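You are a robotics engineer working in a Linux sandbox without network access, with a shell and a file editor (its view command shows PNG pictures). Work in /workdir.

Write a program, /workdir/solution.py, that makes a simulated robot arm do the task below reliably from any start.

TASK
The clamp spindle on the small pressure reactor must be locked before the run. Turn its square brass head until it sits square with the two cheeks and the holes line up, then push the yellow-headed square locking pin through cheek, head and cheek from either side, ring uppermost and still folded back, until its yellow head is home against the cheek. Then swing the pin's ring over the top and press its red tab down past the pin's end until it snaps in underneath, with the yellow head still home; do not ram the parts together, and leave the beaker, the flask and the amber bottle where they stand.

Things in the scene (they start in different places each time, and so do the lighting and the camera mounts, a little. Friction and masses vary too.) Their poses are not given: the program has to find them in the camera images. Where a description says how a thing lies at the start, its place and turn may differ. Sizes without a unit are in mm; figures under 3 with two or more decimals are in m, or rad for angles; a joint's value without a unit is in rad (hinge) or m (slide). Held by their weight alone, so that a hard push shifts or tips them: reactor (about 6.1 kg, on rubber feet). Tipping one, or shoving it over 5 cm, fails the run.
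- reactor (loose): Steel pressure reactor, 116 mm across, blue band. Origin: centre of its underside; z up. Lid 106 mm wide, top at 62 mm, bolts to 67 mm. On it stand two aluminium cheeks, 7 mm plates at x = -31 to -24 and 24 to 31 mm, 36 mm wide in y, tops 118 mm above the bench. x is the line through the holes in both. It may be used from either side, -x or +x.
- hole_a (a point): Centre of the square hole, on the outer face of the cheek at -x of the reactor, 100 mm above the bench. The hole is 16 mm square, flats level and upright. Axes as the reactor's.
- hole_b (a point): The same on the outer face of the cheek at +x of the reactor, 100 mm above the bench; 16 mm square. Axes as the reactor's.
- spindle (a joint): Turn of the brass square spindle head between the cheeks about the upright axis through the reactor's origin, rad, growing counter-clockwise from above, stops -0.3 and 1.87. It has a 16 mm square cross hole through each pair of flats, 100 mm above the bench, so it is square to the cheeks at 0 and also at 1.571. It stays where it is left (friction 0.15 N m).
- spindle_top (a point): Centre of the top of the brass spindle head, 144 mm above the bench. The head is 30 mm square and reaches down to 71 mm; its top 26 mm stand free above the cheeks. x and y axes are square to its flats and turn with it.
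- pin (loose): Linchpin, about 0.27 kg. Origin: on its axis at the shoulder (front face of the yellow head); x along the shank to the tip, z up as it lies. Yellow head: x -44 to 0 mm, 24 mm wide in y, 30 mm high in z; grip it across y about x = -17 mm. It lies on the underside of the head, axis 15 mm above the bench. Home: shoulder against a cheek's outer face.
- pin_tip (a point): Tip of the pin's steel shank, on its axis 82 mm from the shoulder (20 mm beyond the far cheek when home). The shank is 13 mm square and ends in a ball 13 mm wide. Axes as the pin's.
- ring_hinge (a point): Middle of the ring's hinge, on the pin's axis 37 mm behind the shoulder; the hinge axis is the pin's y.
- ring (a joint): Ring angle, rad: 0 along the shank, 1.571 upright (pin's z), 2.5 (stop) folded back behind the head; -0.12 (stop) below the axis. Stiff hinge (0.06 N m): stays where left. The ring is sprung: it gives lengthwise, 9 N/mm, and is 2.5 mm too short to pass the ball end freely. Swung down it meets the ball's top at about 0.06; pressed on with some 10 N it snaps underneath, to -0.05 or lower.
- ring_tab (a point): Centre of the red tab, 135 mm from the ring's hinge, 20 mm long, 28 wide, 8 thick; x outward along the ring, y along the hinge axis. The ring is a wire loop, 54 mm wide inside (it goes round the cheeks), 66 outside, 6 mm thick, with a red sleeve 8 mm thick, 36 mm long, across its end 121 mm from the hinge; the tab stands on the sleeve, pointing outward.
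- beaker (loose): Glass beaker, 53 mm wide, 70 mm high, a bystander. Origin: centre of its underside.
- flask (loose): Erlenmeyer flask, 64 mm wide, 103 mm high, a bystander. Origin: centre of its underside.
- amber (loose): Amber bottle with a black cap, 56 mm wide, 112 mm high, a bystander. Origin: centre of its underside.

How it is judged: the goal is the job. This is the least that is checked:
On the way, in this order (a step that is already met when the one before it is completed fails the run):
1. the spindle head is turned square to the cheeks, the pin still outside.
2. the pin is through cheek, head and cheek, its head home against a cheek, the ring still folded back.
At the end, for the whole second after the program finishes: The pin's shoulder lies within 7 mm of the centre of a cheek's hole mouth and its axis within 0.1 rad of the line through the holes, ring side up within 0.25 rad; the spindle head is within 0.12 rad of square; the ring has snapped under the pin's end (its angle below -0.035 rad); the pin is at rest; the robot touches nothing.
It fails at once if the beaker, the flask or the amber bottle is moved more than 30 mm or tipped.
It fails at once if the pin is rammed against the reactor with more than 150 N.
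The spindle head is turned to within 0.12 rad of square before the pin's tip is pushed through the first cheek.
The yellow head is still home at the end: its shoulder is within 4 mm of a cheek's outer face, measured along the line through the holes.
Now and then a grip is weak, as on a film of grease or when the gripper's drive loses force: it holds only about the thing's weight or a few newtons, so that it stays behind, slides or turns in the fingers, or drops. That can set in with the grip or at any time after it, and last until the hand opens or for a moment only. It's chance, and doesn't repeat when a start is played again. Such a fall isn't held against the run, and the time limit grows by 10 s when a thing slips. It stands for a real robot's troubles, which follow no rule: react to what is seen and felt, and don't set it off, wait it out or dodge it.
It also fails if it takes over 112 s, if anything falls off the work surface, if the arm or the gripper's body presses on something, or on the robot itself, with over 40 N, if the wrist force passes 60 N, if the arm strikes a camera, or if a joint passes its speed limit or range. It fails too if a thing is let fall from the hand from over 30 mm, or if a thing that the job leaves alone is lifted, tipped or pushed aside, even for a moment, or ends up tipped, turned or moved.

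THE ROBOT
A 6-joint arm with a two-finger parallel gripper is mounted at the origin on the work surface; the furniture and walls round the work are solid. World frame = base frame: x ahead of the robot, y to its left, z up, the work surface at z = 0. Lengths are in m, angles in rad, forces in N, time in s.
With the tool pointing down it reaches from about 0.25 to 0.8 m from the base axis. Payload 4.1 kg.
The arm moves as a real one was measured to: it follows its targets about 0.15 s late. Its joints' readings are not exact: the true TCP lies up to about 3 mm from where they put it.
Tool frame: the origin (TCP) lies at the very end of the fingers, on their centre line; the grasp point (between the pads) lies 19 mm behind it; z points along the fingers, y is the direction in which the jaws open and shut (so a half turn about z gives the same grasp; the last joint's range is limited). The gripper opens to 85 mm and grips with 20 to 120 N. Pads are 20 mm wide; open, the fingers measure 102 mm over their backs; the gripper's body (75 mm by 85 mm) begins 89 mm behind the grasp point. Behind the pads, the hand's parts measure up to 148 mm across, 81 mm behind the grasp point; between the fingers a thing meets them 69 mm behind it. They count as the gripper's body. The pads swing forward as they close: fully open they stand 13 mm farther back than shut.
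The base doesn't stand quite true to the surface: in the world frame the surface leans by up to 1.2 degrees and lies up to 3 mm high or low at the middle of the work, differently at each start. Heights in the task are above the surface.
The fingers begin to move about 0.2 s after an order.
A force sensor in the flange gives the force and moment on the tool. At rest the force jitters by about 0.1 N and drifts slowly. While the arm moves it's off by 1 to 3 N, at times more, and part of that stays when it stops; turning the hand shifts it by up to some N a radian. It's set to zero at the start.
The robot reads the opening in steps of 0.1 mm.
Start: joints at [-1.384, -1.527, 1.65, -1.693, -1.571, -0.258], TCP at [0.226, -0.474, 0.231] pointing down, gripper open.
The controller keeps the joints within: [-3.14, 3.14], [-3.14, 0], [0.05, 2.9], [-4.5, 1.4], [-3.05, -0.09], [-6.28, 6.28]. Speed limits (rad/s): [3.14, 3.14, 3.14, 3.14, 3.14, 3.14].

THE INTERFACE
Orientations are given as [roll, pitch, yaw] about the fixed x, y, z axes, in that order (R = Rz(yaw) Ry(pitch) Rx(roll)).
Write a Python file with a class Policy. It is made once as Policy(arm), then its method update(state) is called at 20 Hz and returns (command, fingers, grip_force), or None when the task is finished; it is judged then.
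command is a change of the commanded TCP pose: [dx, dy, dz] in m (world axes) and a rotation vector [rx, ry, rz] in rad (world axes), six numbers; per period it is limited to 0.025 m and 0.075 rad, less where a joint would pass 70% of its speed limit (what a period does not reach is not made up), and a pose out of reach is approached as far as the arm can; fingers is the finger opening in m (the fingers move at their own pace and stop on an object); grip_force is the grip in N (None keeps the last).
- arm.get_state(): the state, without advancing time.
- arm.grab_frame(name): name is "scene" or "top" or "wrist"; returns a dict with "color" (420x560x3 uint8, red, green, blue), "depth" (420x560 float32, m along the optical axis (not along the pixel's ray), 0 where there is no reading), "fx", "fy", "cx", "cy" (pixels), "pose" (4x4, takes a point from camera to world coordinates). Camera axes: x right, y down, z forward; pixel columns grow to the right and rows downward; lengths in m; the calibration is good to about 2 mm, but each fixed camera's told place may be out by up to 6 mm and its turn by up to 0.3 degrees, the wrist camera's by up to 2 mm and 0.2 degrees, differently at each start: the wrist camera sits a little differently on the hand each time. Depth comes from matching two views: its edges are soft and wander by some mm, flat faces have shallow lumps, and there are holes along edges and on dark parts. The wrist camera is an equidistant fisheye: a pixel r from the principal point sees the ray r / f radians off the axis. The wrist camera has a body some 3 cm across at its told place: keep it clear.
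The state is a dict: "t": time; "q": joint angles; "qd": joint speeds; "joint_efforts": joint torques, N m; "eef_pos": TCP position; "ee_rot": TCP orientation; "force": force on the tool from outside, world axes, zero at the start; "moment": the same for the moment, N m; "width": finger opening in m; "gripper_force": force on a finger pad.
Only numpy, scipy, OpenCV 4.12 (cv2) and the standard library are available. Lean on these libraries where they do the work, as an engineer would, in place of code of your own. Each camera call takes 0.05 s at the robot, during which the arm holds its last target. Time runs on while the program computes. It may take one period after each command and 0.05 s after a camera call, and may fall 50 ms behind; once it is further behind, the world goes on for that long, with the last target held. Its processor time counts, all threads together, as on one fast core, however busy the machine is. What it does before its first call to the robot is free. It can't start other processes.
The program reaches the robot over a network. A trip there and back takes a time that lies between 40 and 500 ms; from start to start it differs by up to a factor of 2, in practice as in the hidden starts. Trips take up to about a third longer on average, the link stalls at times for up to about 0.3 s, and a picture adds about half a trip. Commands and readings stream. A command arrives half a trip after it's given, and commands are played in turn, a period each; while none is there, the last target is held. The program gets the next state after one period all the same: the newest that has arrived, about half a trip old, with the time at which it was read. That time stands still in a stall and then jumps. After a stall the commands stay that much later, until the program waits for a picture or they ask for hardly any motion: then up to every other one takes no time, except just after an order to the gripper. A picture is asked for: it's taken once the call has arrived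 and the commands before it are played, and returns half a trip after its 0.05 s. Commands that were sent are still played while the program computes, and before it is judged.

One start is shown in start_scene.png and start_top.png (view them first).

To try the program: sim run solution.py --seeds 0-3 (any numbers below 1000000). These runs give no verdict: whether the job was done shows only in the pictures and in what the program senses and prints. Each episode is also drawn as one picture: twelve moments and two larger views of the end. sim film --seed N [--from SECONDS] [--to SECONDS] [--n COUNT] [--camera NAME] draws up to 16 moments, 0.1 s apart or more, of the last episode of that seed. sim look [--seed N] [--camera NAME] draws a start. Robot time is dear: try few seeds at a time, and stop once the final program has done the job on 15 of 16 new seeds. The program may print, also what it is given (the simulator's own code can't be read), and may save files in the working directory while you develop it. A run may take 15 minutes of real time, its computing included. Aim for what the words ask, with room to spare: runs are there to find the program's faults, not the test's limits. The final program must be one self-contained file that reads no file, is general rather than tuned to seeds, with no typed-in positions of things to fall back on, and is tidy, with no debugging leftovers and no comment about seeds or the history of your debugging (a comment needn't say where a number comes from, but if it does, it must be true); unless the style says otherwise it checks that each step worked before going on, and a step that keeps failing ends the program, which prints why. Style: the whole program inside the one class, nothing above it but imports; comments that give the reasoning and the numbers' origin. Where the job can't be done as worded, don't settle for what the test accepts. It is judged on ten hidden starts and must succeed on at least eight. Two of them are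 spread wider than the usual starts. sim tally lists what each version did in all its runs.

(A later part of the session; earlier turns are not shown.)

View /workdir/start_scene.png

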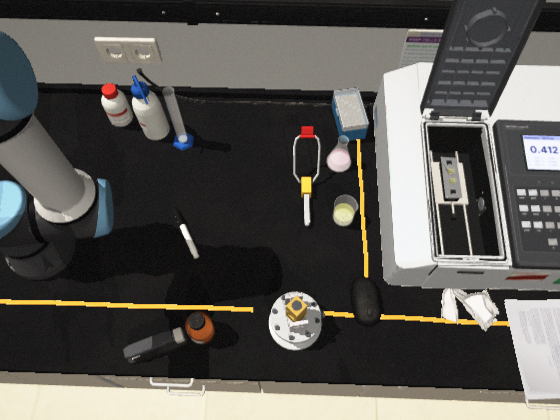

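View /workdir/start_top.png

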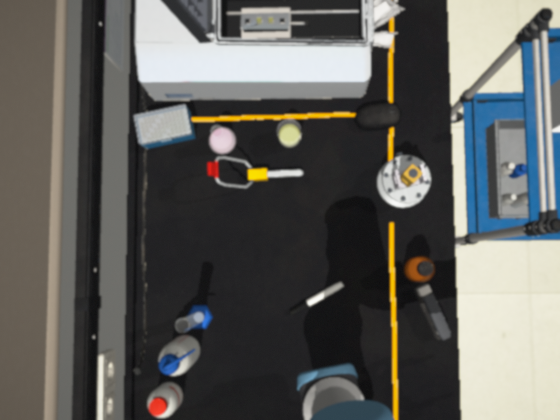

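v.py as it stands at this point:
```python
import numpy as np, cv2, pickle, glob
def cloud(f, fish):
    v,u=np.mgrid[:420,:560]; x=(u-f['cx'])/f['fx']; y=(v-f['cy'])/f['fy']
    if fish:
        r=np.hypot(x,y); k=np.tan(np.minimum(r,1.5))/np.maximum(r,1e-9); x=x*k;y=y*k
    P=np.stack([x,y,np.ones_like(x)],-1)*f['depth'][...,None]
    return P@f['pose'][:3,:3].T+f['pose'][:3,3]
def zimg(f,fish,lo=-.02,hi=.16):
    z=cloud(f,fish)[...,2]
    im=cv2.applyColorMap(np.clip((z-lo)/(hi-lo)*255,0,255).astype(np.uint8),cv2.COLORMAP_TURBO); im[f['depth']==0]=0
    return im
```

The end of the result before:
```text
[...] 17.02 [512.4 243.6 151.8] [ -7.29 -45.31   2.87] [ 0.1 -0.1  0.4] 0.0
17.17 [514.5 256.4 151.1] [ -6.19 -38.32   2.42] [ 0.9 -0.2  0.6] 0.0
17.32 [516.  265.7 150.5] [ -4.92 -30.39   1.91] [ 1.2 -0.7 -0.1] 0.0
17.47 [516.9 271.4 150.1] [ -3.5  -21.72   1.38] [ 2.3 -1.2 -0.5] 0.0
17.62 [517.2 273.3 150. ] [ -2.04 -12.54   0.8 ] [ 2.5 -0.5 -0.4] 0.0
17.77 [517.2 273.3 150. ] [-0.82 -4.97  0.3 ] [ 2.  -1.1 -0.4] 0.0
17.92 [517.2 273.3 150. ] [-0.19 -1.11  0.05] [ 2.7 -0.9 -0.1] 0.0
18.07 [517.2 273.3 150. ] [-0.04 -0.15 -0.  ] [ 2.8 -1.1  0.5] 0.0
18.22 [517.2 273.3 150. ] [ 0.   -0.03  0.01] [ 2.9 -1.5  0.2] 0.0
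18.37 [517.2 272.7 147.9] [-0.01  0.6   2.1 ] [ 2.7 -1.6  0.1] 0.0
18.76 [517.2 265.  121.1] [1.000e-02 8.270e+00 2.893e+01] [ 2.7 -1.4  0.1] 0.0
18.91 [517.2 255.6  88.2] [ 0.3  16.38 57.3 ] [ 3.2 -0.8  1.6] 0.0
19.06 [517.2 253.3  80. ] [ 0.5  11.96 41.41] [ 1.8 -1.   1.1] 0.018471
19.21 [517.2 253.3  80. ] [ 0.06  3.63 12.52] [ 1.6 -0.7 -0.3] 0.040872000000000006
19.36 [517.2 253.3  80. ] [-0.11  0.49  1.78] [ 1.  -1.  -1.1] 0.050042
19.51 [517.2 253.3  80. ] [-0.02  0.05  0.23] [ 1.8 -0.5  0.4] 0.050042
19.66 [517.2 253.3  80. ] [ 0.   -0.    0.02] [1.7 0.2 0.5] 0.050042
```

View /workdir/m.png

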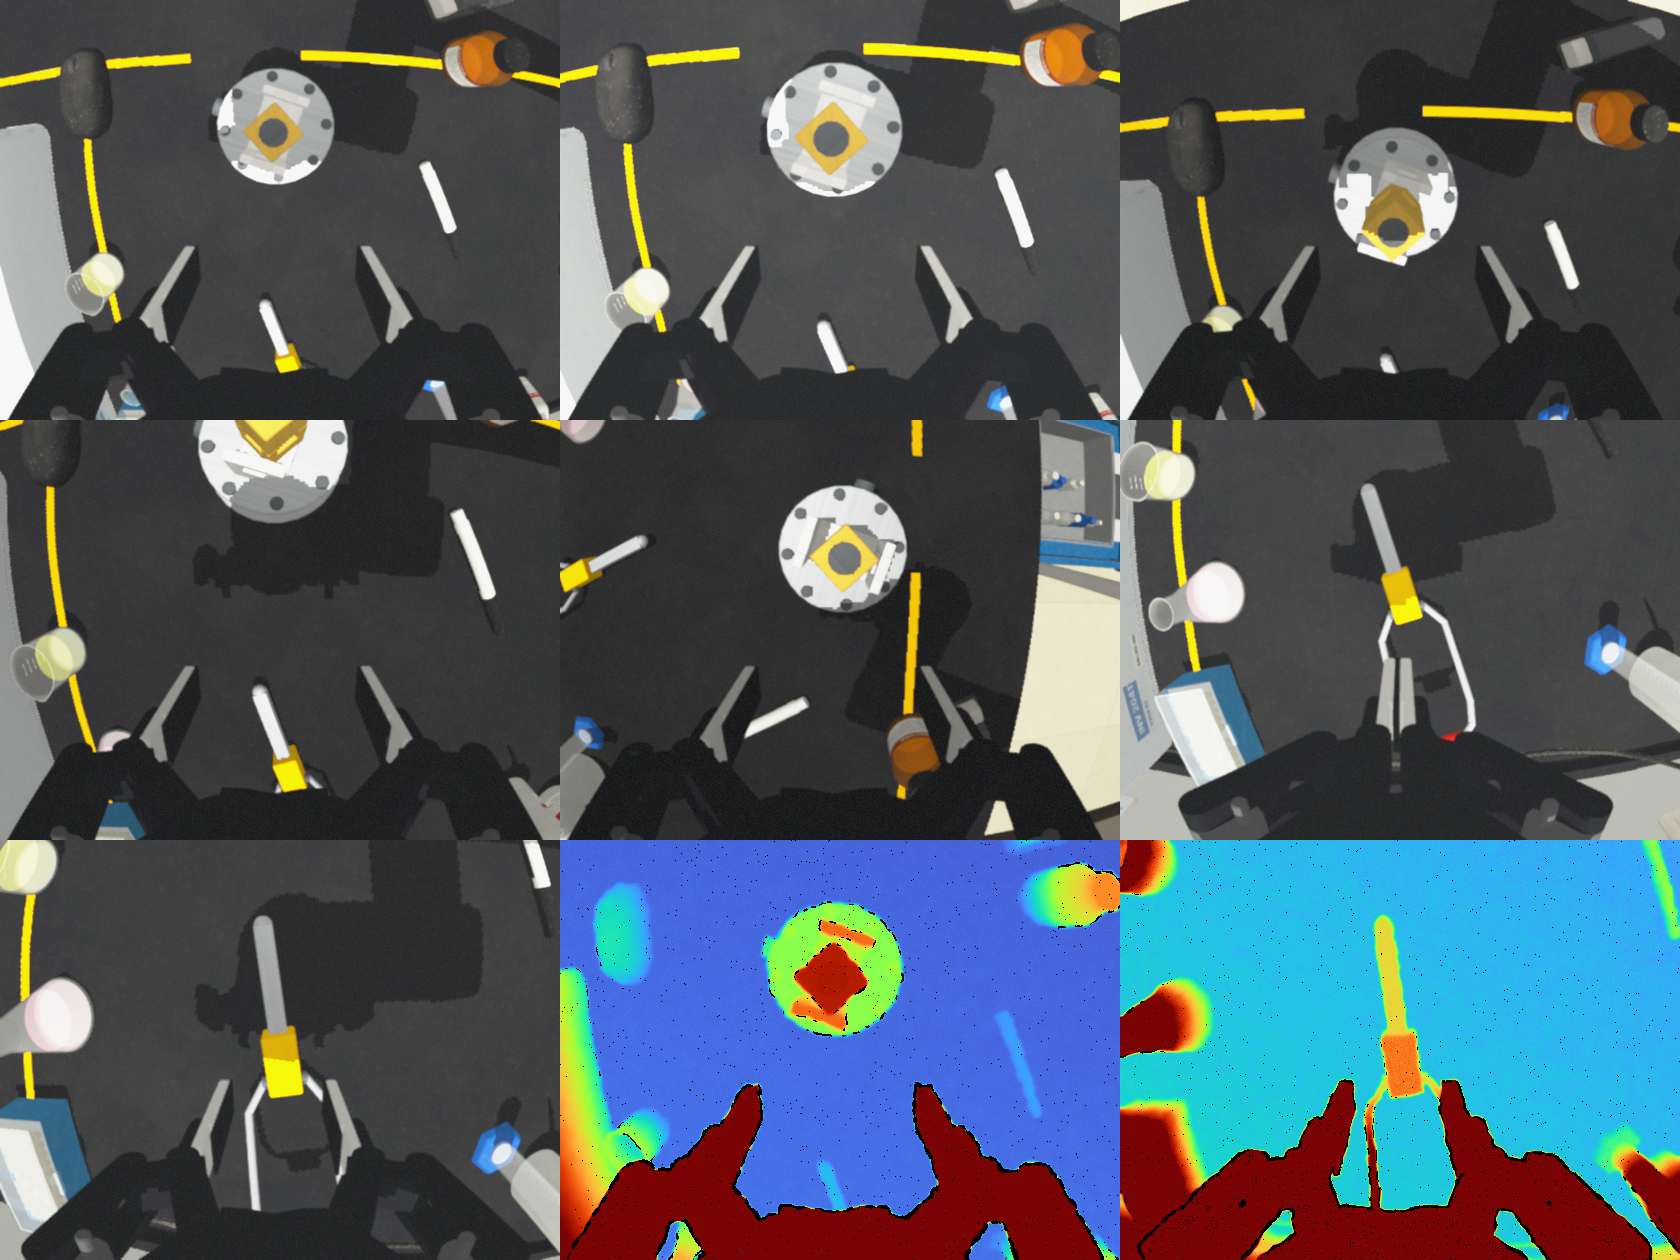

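```bash
cd /workdir; cat > a.py <<'E'
from v import *
import os
from scipy.spatial.transform import Rotation as Ro
np.set_printoptions(precision=4,suppress=True)
F,L=pickle.load(open(max(glob.glob('d/f1*'),key=os.path.getmtime),'rb'))
W=[f for f in F if f['name']=='wrist']
for f in W:
    st=f['st']; T=np.eye(4); T[:3,:3]=Ro.from_euler('xyz',st['ee_rot']).as_matrix(); T[:3,3]=st['eef_pos']
    X=np.linalg.inv(T)@f['pose']
    P=cloud(f,1); m=(f['depth']>0)&(abs(P[...,2])<.02)&(np.linalg.norm(P[...,:2]-f['pose'][:2,3],axis=-1)<.25)
    Q=P[m]
    for i in range(6):
        A=np.c_[Q[:,:2]-[.5,0],np.ones(len(Q))]; w=np.linalg.lstsq(A,Q[:,2],rcond=None)[0]; r=Q[:,2]-A@w; Q=Q[abs(r)<2.5*r.std()]
    print(X[:3,3],w,r.std().round(5),len(Q))
    h=P[...,2]-((P[...,0]-.5)*w[0]+P[...,1]*w[1]+w[2]); near=(np.hypot(P[...,0]-.524,P[...,1]+.047)<.07)&(f['depth']>0)
    for z in (.062,.118,.144):
        m=near&(abs(h-z)<.004)
        if m.sum()>10: print('    ',z,np.median(h[m]).round(4),h[m].std().round(4),P[m].mean(0),m.sum())
ims=[]
for k,(u,v) in ((1,(275,130)),(4,(283,130)),(2,(275,200))):
    f=W[k]; s=np.s_[v-80:v+80,u-80:u+80]
    ims.append(np.vstack([cv2.resize(i[s],None,fx=3.5,fy=3.5,interpolation=cv2.INTER_NEAREST) for i in (f['color'][...,::-1],zimg(f,1,.05,.16))]))
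cv2.imwrite('m.png',np.hstack(ims))
E
python3 a.py
```

View /workdir/m.png

```text
[ 0.0802  0.0022 -0.189 ] [0.0024 0.0075 0.0024] 0.00079 86004
     0.062 0.0626 0.0012 [ 0.5277 -0.0525  0.0648] 5151
     0.118 0.1181 0.0015 [ 0.5289 -0.0479  0.1199] 682
     0.144 0.1454 0.0015 [ 0.5286 -0.0497  0.1474] 1663
[ 0.0802  0.0022 -0.189 ] [0.0025 0.0077 0.0026] 0.00075 98414
     0.062 0.0626 0.0012 [ 0.5267 -0.0532  0.0648] 6687
     0.118 0.1182 0.0014 [ 0.5294 -0.048   0.1202] 997
     0.144 0.1453 0.0014 [ 0.5284 -0.0497  0.1476] 2594
[ 0.0802  0.0022 -0.189 ] [0.0021 0.0075 0.0023] 0.00076 92635
     0.062 0.0626 0.0012 [ 0.5294 -0.0614  0.0646] 5395
     0.118 0.1182 0.0017 [ 0.5265 -0.0603  0.1198] 790
     0.144 0.1453 0.0016 [ 0.5281 -0.0509  0.1471] 2075
[ 0.0802  0.0022 -0.189 ] [0.0032 0.0078 0.0029] 0.00071 113186
     0.062 0.0626 0.0011 [ 0.5264 -0.0307  0.0654] 6550
     0.118 0.1182 0.0016 [ 0.5361 -0.0259  0.1208] 904
     0.144 0.1444 0.0014 [ 0.5299 -0.0358  0.1469] 649
[ 0.0802  0.0022 -0.189 ] [-0.0016  0.0101  0.0024] 0.00076 94429
     0.062 0.0626 0.0012 [ 0.5308 -0.05    0.0644] 5967
     0.118 0.1182 0.0014 [ 0.5259 -0.051   0.1197] 867
     0.144 0.1454 0.0014 [ 0.5262 -0.0503  0.1471] 2115
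[ 0.0802  0.0022 -0.189 ] [0.0044 0.0082 0.0034] 0.00074 111048
[ 0.0802  0.0022 -0.189 ] [0.0043 0.0087 0.0034] 0.00067 139994
```

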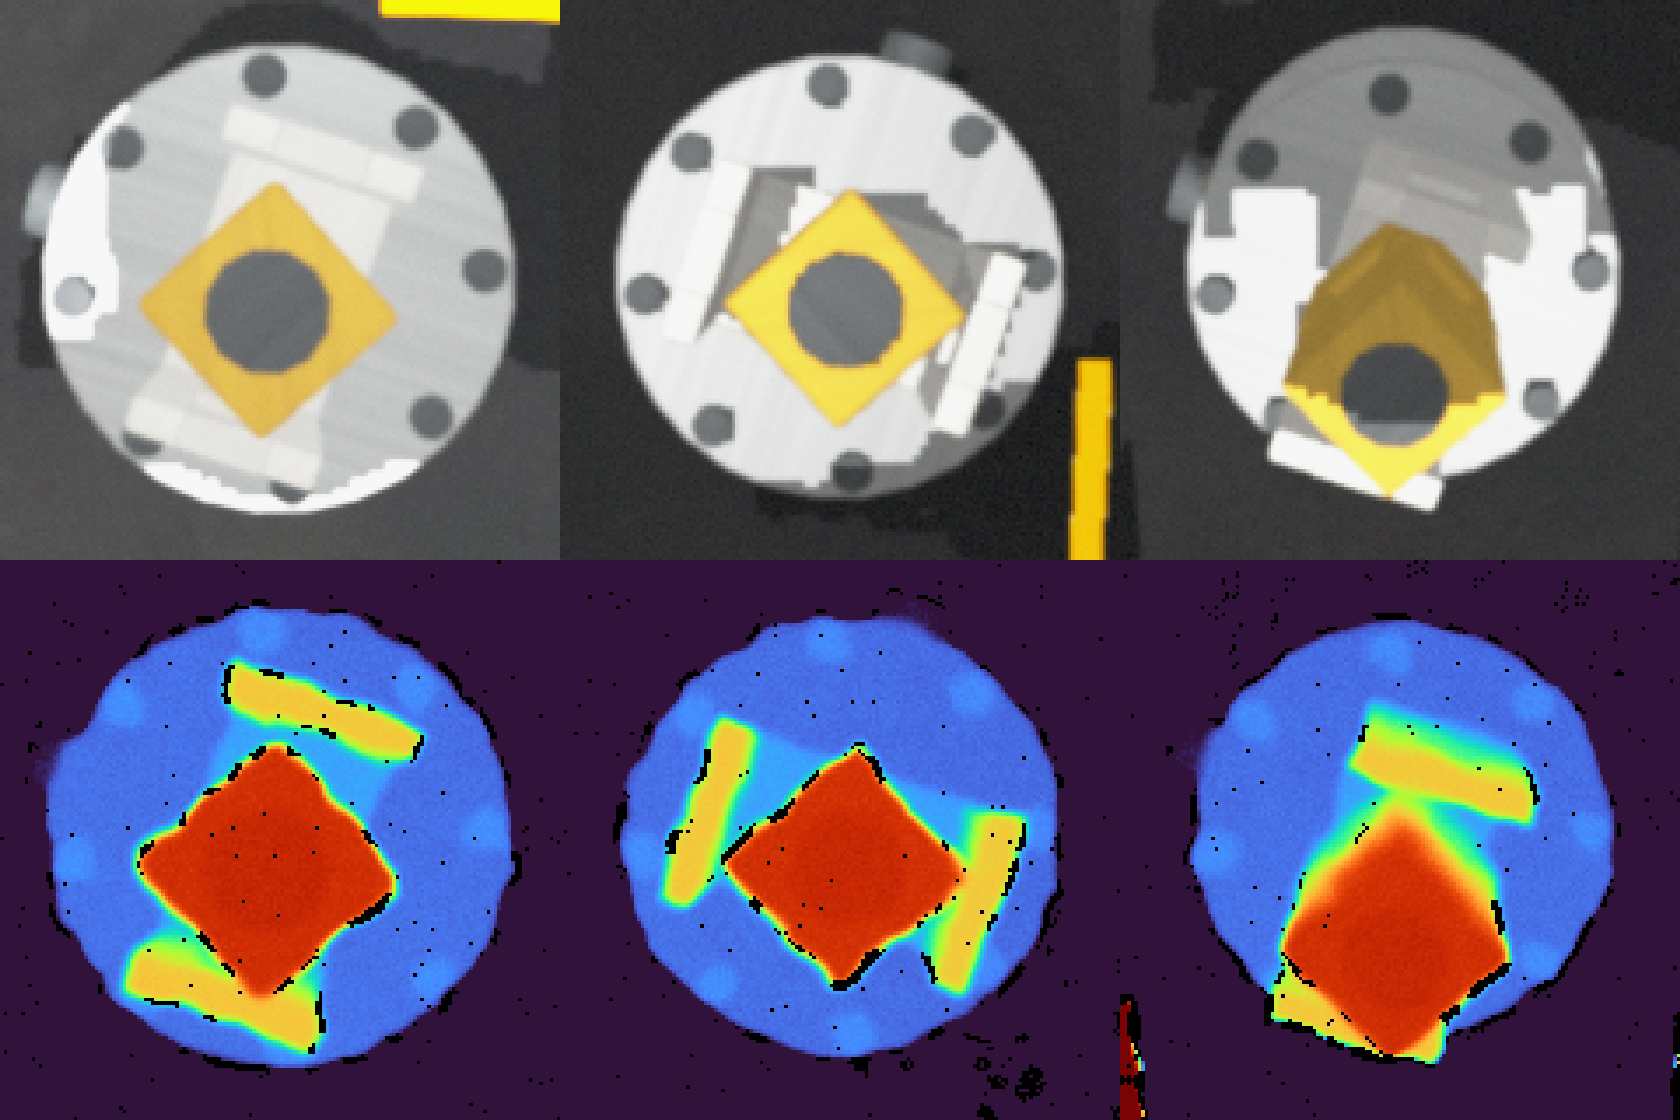

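```bash
cd /workdir; cat > solution.py <<'E'
import cv2
import numpy as np
from scipy import ndimage
from scipy.optimize import least_squares
from scipy.spatial.transform import Rotation


class Policy:
    PERIOD = 0.05
    CELL = 0.005
    MAP_ORIGIN = np.array([0.0, -0.55])
    MAP_SHAPE = (200, 220)

    def __init__(self, arm):
        self.arm = arm
        self.state = None
        self.goal = None
        self.opening, self.grip = 0.085, 40.0
        self.down = self.pose(roll=np.pi)
        self.reactor = None
        self.steps = self.job()

    def update(self, state):
        self.state = state
        if self.goal is None:
            self.goal = self.tcp()
        try:
            return next(self.steps), self.opening, self.grip
        except StopIteration:
            print("Done.")
        except RuntimeError as why:
            print("Stopped:", why)
        return None

    def log(self, *a):
        pass

    # ------------------------------------------------------------ geometry
    @staticmethod
    def pose(x=0.0, y=0.0, z=0.0, roll=0.0, pitch=0.0, yaw=0.0):
        pose = np.eye(4)
        pose[:3, :3] = Rotation.from_euler("xyz", [roll, pitch, yaw]).as_matrix()
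        pose[:3, 3] = x, y, z
        return pose

    @staticmethod
    def outof(pose, points):
        return np.asarray(points) @ pose[:3, :3].T + pose[:3, 3]

    @staticmethod
    def into(pose, points):
        return (np.asarray(points) - pose[:3, 3]) @ pose[:3, :3]

    @staticmethod
    def heading(pose):
        return np.arctan2(pose[1, 0], pose[0, 0])

    @staticmethod
    def wrap(angle, period=2 * np.pi):
        return (angle + period / 2) % period - period / 2

    @staticmethod
    def between(a, b):
        return np.r_[b[:3, 3] - a[:3, 3], Rotation.from_matrix(b[:3, :3] @ a[:3, :3].T).as_rotvec()]

    @staticmethod
    def moved(pose, change):
        out = np.eye(4)
        out[:3, :3] = Rotation.from_rotvec(change[3:]).as_matrix() @ pose[:3, :3]
        out[:3, 3] = pose[:3, 3] + change[:3]
        return out

    def tcp(self):
        return self.pose(*self.state["eef_pos"], *self.state["ee_rot"])

    # ---------------------------------------------------------- perception
    def picture(self, name):
        frame = dict(self.arm.grab_frame(name))
        depth = frame["depth"]
        v, u = np.indices(depth.shape)
        x, y = (u - frame["cx"]) / frame["fx"], (v - frame["cy"]) / frame["fy"]
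        if name == "wrist":
            off_axis = np.maximum(np.hypot(x, y), 1e-9)
            x, y = np.array([x, y]) * np.tan(off_axis) / off_axis
        frame["points"] = self.outof(frame["pose"], np.dstack([x * depth, y * depth, depth]))
        frame["valid"] = depth > 0
        frame["hsv"] = cv2.cvtColor(frame["color"], cv2.COLOR_RGB2HSV)
        return frame

    def sample(self, frame, points):
        x, y, z = np.moveaxis(self.into(frame["pose"], points), -1, 0)
        radius = np.maximum(np.hypot(x, y), 1e-9)
        scale = np.arctan2(radius, z) / radius
        u = (frame["cx"] + frame["fx"] * x * scale).astype(np.float32)
        v = (frame["cy"] + frame["fy"] * y * scale).astype(np.float32)
        return cv2.remap(frame["color"].astype(np.float32), u, v, cv2.INTER_LINEAR)

    def fit_bench(self, frame, centre, radius=0.25):
        points = frame["points"][::3, ::3][frame["valid"][::3, ::3]]
        points = points[(np.linalg.norm(points[:, :2] - centre[:2], axis=1) < radius)
                        & (np.abs(points[:, 2]) < 0.03)]
        if len(points) < 300:
            raise RuntimeError("the bench is not seen")
        terms = np.c_[points[:, :2] - centre[:2], np.ones(len(points))]
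        keep = np.ones(len(points), bool)
        for _ in range(6):
            plane = np.linalg.lstsq(terms[keep], points[keep, 2], rcond=None)[0]
            error = np.abs(points[:, 2] - terms @ plane)
            keep = error < 3 * np.median(error)
        return self.pose(centre[0], centre[1], plane[2], roll=plane[1], pitch=-plane[0])

    def levelled(self, frame):
        bench = self.fit_bench(frame, np.array([0.5, 0.0]), 0.35)
        points = frame["points"].copy()
        points[..., 2] = self.into(bench, points)[..., 2]
        return points

    def height_map(self, frame):
        points = self.levelled(frame)[frame["valid"]]
        cells = np.round((points[:, :2] - self.MAP_ORIGIN) / self.CELL).astype(int)
        inside = ((cells >= 0) & (cells < self.MAP_SHAPE)).all(axis=1)
        heights = np.zeros(self.MAP_SHAPE, np.float32)
        np.maximum.at(heights, tuple(cells[inside].T), points[inside, 2])
        return cv2.medianBlur(heights, 3)

    def find_reactor(self, heights):
        radius = np.hypot(*np.mgrid[-17:18, -17:18]) * self.CELL
        score = 0.0
        for inner, outer, low, high in ((0, 0.014, 0.100, 0.165), (0.038, 0.050, 0.045, 0.085),
                                        (0.072, 0.085, -1, 0.035)):
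            ring = ((radius >= inner) & (radius <= outer)).astype(np.float32)
            level = ((heights > low) & (heights < high)).astype(np.float32)
            score = score + cv2.filter2D(level, -1, ring / ring.sum()) / 3
        self.log("reactor score", score.max())
        if score.max() < 0.75:
            return None
        best = np.array(np.unravel_index(np.argmax(score), score.shape))
        return self.MAP_ORIGIN + best * self.CELL

    def fit_reactor(self, frame, centre, heading):
        base = self.fit_bench(frame, centre)
        grid = np.mgrid[-0.045:0.045:0.00025, -0.045:0.045:0.00025]
        top = self.sample(frame, self.outof(base, np.dstack([*grid, np.full_like(grid[0], 0.144)])))
        brass = (top[..., 0] - top[..., 2]) / (top[..., 0] + top[..., 2] + 10) > 0.2
        labels, count = ndimage.label(ndimage.binary_fill_holes(brass))
        if count == 0:
            return None
        square = labels == 1 + np.argmax(np.bincount(labels.ravel())[1:])
        spots = grid[0][square] + 1j * grid[1][square]
        middle = spots.mean()
        side = np.sqrt(square.sum()) * 0.00025
        flats = np.angle(-np.sum((spots - middle) ** 4)) / 4
        base = base @ self.pose(middle.real, middle.imag)

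        points = self.into(base, frame["points"][frame["valid"]])
        spots = points[:, 0] + 1j * points[:, 1]
        radius, height = np.abs(spots), points[:, 2]
        cheeks = (np.abs(height - 0.118) < 0.004) & (radius > 0.024) & (radius < 0.038)
        lid = (np.abs(height - 0.062) < 0.004) & (radius > 0.036) & (radius < 0.050)
        if not 0.027 < side < 0.036 or cheeks.sum() < 100 or lid.sum() < 100:
            return None
        rough = heading + self.wrap(np.angle(np.sum(spots[cheeks] ** 2)) / 2 - heading, np.pi)
        base = base @ self.pose(z=(np.median(height[cheeks]) - 0.118 + np.median(height[lid]) - 0.062) / 2)

        yaws = rough + np.arange(-0.2, 0.2, 0.002)
        bolts = self.BOLT_CIRCLE * np.exp(1j * (yaws[:, None] + (np.arange(8) + 0.5) * np.pi / 4))
        rim = np.exp(2j * np.pi * np.arange(24) / 24)
        shade = []
        for reach in (self.BOLT_RADIUS - 0.0007, self.BOLT_RADIUS + 0.0007):
            spots = (bolts[..., None] + reach * rim).reshape(len(yaws), -1)
            where = np.dstack([spots.real, spots.imag, np.full(spots.shape, 0.067)])
            shade.append(np.log(self.sample(frame, self.outof(base, where)).mean(axis=2) + 5))
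        contrast = ndimage.gaussian_filter1d(np.clip(shade[1] - shade[0], -0.1, 0.6).mean(axis=1), 3)
        yaw = yaws[np.argmax(contrast)] if contrast.max() > 0.1 else rough
        self.log("reactor", base[:3, 3], "side", side, "rough", rough, "yaw", yaw, "contrast", contrast.max(),
                 "spindle", self.wrap(flats - yaw, np.pi / 2), "dz", np.median(height[cheeks]) - 0.118, np.median(height[lid]) - 0.062)
        return base @ self.pose(yaw=yaw), self.wrap(flats - yaw, np.pi / 2)

    BOLT_CIRCLE, BOLT_RADIUS = 0.046, 0.0045

    def job(self):
        yield
E
cat > off.py <<'E'
from v import *
import os,time,importlib,solution
np.set_printoptions(precision=4,suppress=True,linewidth=170)
class Arm:
    def grab_frame(s,n): return s.f
class P(solution.Policy):
    def log(s,*a): print('   ',*[np.round(x,4) if not isinstance(x,str) else x for x in a])
arm=Arm(); p=P(arm)
def pic(f): arm.f=f; return p.picture(f['name'])
E
cat > a.py <<'E'
from off import *
F,L=pickle.load(open(max(glob.glob('d/f1*'),key=os.path.getmtime),'rb'))
F=[pic(f) for f in F]
hs=[]
for f in F[:2]:
    t=time.time(); H=p.height_map(f); c=p.find_reactor(H); print(c,time.time()-t)
    hs.append(cv2.resize(cv2.applyColorMap(np.clip(H/.3*255,0,255).astype(np.uint8),cv2.COLORMAP_TURBO),(660,600),interpolation=0))
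    print((H[130:170:2,120]*1000).round())
ims=[]
for k in (2,3,6):
    t=time.time(); R,s=p.fit_reactor(F[k],c,-1.57); print(time.time()-t)
    g=np.mgrid[-.055:.055:.00025,-.055:.055:.00025]
    for z in (.067,.118):
      im=p.sample(F[k],p.outof(R,np.dstack([*g,np.full_like(g[0],z)])))[...,::-1].astype(np.uint8).copy()
      if z<.1:
        cs=cv2.HoughCircles(cv2.cvtColor(im,6),cv2.HOUGH_GRADIENT_ALT,1,50,param1=40,param2=.7,minRadius=14,maxRadius=24)
        for x,y,r in cs[0]: print('   bolt',np.hypot(x-220,y-220)/4,np.degrees(np.arctan2(x-220,y-220))%45,r/4)
      else:
        for a in (-31,24): cv2.rectangle(im,(220-72,220+a*4),(220+72,220+a*4+28),(0,0,255))
      ims.append(im)
cv2.imwrite('m.png',np.vstack([np.hstack(hs),np.hstack(ims[::2]),np.hstack(ims[1::2])]))
E
python3 a.py
```

View /workdir/m.png

```text
    reactor score 0.9905
[ 0.53  -0.055] 0.057888031005859375
[  2.   4.   4.   3.   2.   2.   1.   1.   2.   4.   2.   2.   2.   3. 143. 155. 162. 168. 171. 175.]
    reactor score 0.9524
[ 0.525 -0.05 ] 0.06017947196960449
[  3.   2.   1.   2.   2.   2.   3.   3.   5.   5.   4.   3.   2. 107. 153. 157. 160. 165. 170. 172.]
    reactor [ 0.529  -0.0486  0.0025] side 0.0296 rough -1.9006 yaw -1.8986 contrast 0.2473 spindle -0.5152 dz 0.0001 0.0007
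0.06681394577026367
   bolt 44.752792 23.020287 4.6591163
   bolt 45.269333 22.741562 4.8028297
   bolt 45.404434 22.328651 4.6903915
   bolt 45.635788 22.79059 4.8165407
   bolt 45.136597 21.843079 4.6592345
   bolt 45.541878 21.91822 4.779129
   bolt 45.73087 22.499405 4.2636704
   bolt 45.03887 22.135483 4.4169517
    reactor [ 0.5289 -0.0484  0.0027] side 0.0296 rough -1.8863 yaw -1.9003 contrast 0.2467 spindle -0.5144 dz 0.0002 0.0007
0.06193399429321289
   bolt 45.310043 22.963776 4.814753
   bolt 45.269333 22.74157 4.7690854
   bolt 45.5 22.619862 4.768473
   bolt 45.17328 22.550875 4.7315645
   bolt 44.942326 22.570831 4.4702196
   bolt 45.03887 22.13549 4.6094775
    reactor [ 0.5257 -0.0488  0.0022] side 0.0299 rough -1.8685 yaw -1.9005 contrast 0.3047 spindle -0.5186 dz 0.0002 0.0007
0.053282976150512695
   bolt 45.404434 22.671349 5.038312
   bolt 45.635788 22.790588 4.7351313
   bolt 45.03887 22.864517 4.8472023
   bolt 45.00625 21.425293 4.9454293
   bolt 46.05771 22.66771 5.315357
   bolt 45.541878 21.91822 4.7246404
   bolt 45.867336 22.091364 4.536029
   bolt 45.36656 21.967245 4.884763
```

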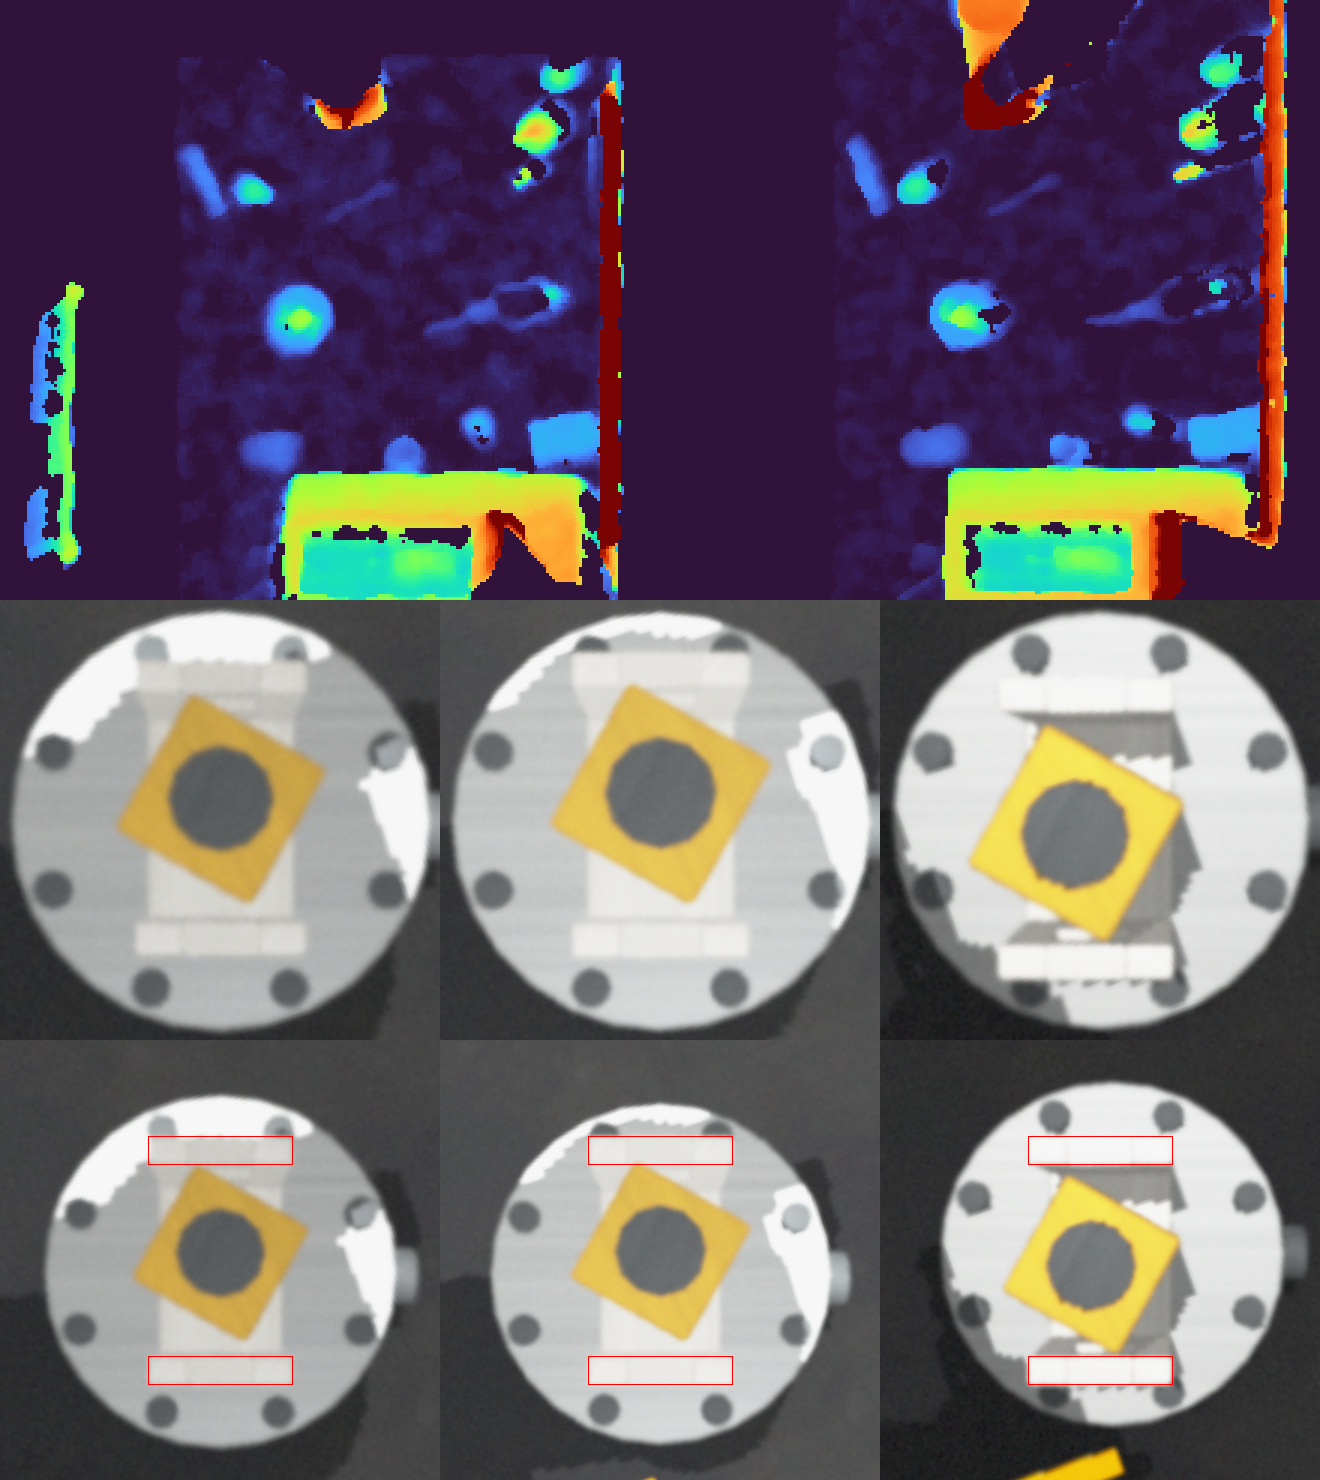

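```bash
cd /workdir; python3 - <<'E'
s=open('solution.py').read()
i=s.index('    BOLT_CIRCLE, BOLT_RADIUS')
s=s[:i]+'''    BOLT_CIRCLE, BOLT_RADIUS = 0.0452, 0.0047

    @staticmethod
    def colours(frame):
        hue, saturation, value = np.moveaxis(frame["hsv"], -1, 0)
        yellow = (hue >= 19) & (hue <= 35) & (saturation > 150) & (value > 70) & frame["valid"]
        red = ((hue <= 6) | (hue >= 172)) & (saturation > 140) & (value > 60) & frame["valid"]
        grey = (saturation < 70) & (value > 85) & frame["valid"]
        return yellow, red, grey

    def spot_pin(self, frame, bench, reactor_centre):
        points = self.into(bench, frame["points"])
        spots, height = points[..., 0] + 1j * points[..., 1], points[..., 2]
        away = np.abs(spots - complex(*self.into(bench, [*reactor_centre[:2], 0])[:2])) > 0.062
        yellow, red, grey = self.colours(frame)
        labels, count = ndimage.label(yellow & away & (height > 0.012) & (height < 0.07))
        steel = spots[grey & away & (height > 0.004) & (height < 0.06)]
        tabs = spots[red & (height > -0.01)]
        best, best_score = None, 0.7
        for label in np.flatnonzero(np.bincount(labels.ravel())[1:] >= 40) + 1:
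            blob = spots[labels == label]
            middle = blob.mean()
            if not 0.008 < np.std(blob) < 0.024:
                continue
            near = steel[np.abs(steel - middle) < 0.1] - middle
            for yaw in np.arange(0, 2 * np.pi, 0.05):
                along = near * np.exp(-1j * yaw)
                cover = [np.mean(np.histogram(along.real[np.abs(along.imag - offset) < 0.003],
                                              8, (0.032, 0.096))[0] > 0) for offset in (0, -0.018, 0.018)]
                tab_seen = np.sum(np.abs(tabs - middle + 0.123 * np.exp(1j * yaw)) < 0.05) > 10
                score = cover[0] - (cover[1] + cover[2]) / 2 + 0.4 * tab_seen
                if score > best_score:
                    best_score = score
                    best = bench @ self.pose(middle.real, middle.imag, 0.015, yaw=yaw) @ self.pose(0.022)
        self.log("spot pin", best_score, *([] if best is None else [best[:3, 3], self.heading(best)]))
        return best

    @staticmethod
    def box_distance(points, centre, half):
        excess = np.abs(points - centre) - half
        return np.linalg.norm(np.maximum(excess, 0), axis=1) + np.minimum(excess.max(axis=1), 0)

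    def head_distance(self, points):
        return self.box_distance(points, (-0.022, 0, 0), (0.022, 0.012, 0.015))

    def shank_distance(self, points):
        return np.minimum(self.box_distance(points, (0.0355, 0, 0), (0.04, 0.0065, 0.0065)),
                          np.linalg.norm(points - (0.0755, 0, 0), axis=1) - 0.0065)

    def fit_pin(self, frame, guess, free=range(6)):
        yellow, _, grey = self.colours(frame)
        near = (yellow | grey) & (np.linalg.norm(frame["points"] - self.outof(guess, (0.02, 0, 0)), axis=2) < 0.1)
        points, yellow = frame["points"][near], yellow[near]
        x, y, z = self.into(self.reactor, points).T
        scenery = ((z < 0.008) | ((np.hypot(x, y) < 0.061) & (z < 0.075))
                   | ((np.abs(x) < 0.0325) & (np.abs(y) < 0.022) & (z < 0.15)))
        points, yellow = points[~scenery], yellow[~scenery]
        free, pin = list(free), guess

        def changed(values):
            change = np.zeros(6)
            change[free] = values
            return pin @ self.pose(*change)

        def misfit(values):
            trial = changed(values)
            return np.r_[self.head_distance(self.into(trial, head)), self.shank_distance(self.into(trial, shank))]

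        for gate in (0.025, 0.008, 0.004):
            local = self.into(pin, points)
            head = points[yellow & (self.head_distance(local) < 1.5 * gate)]
            shank = points[~yellow & (local[:, 0] > 0.004) & (self.shank_distance(local) < gate)]
            if len(head) < 150:
                return None
            head, shank = head[::1 + len(head) // 500], shank[::1 + len(shank) // 500]
            fit = least_squares(misfit, np.zeros(len(free)), loss="soft_l1", f_scale=gate / 8,
                                x_scale=np.array([1, 1, 1, 50, 20, 20])[free] * 1e-3, max_nfev=15, ftol=1e-3)
            pin = changed(fit.x)
        self.log("fit pin", pin[:3, 3], Rotation.from_matrix(pin[:3, :3]).as_euler("xyz"), len(head), len(shank), np.median(np.abs(fit.fun)) * 1e3)
        return pin if np.median(np.abs(fit.fun)) < 0.0015 else None

    def job(self):
        yield
'''
open('solution.py','w').write(s)
E
cat > a.py <<'E'
from off import *
F,L=pickle.load(open(max(glob.glob('d/f1*'),key=os.path.getmtime),'rb'))
F=[pic(f) for f in F]
c=np.array([.53,-.05])
p.reactor,s=p.fit_reactor(F[3],c,-1.57)
for f in F[:2]:
    t=time.time();p.spot_pin(f,p.fit_bench(f,np.array([.5,0]),.35),c);print(time.time()-t)
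ims=[]
for k in (2,7,8):
    t=time.time();g=p.spot_pin(F[k],p.reactor,c);print(time.time()-t)
    t=time.time();R=p.fit_pin(F[k],g);print(time.time()-t, p.into(p.reactor,R[:3,3]))
    g=np.mgrid[-.03:.03:.00025,-.06:.1:.00025][::-1]
    for z in (.015,.0065):
      im=p.sample(F[k],p.outof(R,np.dstack([*g,np.full_like(g[0],z)])))[...,::-1].astype(np.uint8).copy()
      if z>.01: cv2.rectangle(im,(64,120-48),(240,120+48),(0,0,255))
      else: cv2.rectangle(im,(240,120-26),(240+328,120+26),(0,0,255))
      ims.append(im)
cv2.imwrite('m.png',np.hstack([np.vstack(ims[::2]),np.vstack(ims[1::2])]))
E
python3 a.py
```

View /workdir/m.png

```text
    reactor [ 0.5289 -0.0484  0.0027] side 0.0296 rough -1.8863 yaw -1.9003 contrast 0.3135 spindle -0.5144 dz 0.0002 0.0007
    spot pin 1.4 [0.5236 0.2315 0.0213] -1.2832
0.04465007781982422
    spot pin 1.4 [0.5175 0.2312 0.0263] -1.3332
0.042467594146728516
    spot pin 1.0 [0.5233 0.2185 0.0197] -1.2503
0.037819623947143555
    fit pin [0.5203 0.2344 0.0191] [-0.0204  0.0083 -1.2607] 321 338 0.6515
0.04168891906738281 [-0.265  -0.0997  0.0143]
    spot pin 1.4 [0.5214 0.2323 0.0198] -1.3003
0.04177117347717285
    fit pin [0.5224 0.2336 0.0205] [ 0.0205  0.0099 -1.2626] 489 469 0.5786
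0.03676557540893555 [-0.2649 -0.0975  0.0156]
    spot pin 1.0 [0.5214 0.2317 0.0198] -1.3003
0.04298520088195801
    fit pin [0.5218 0.2337 0.0206] [ 0.0064  0.0093 -1.2649] 454 448 0.4727
0.04438042640686035 [-0.2648 -0.098   0.0158]
```

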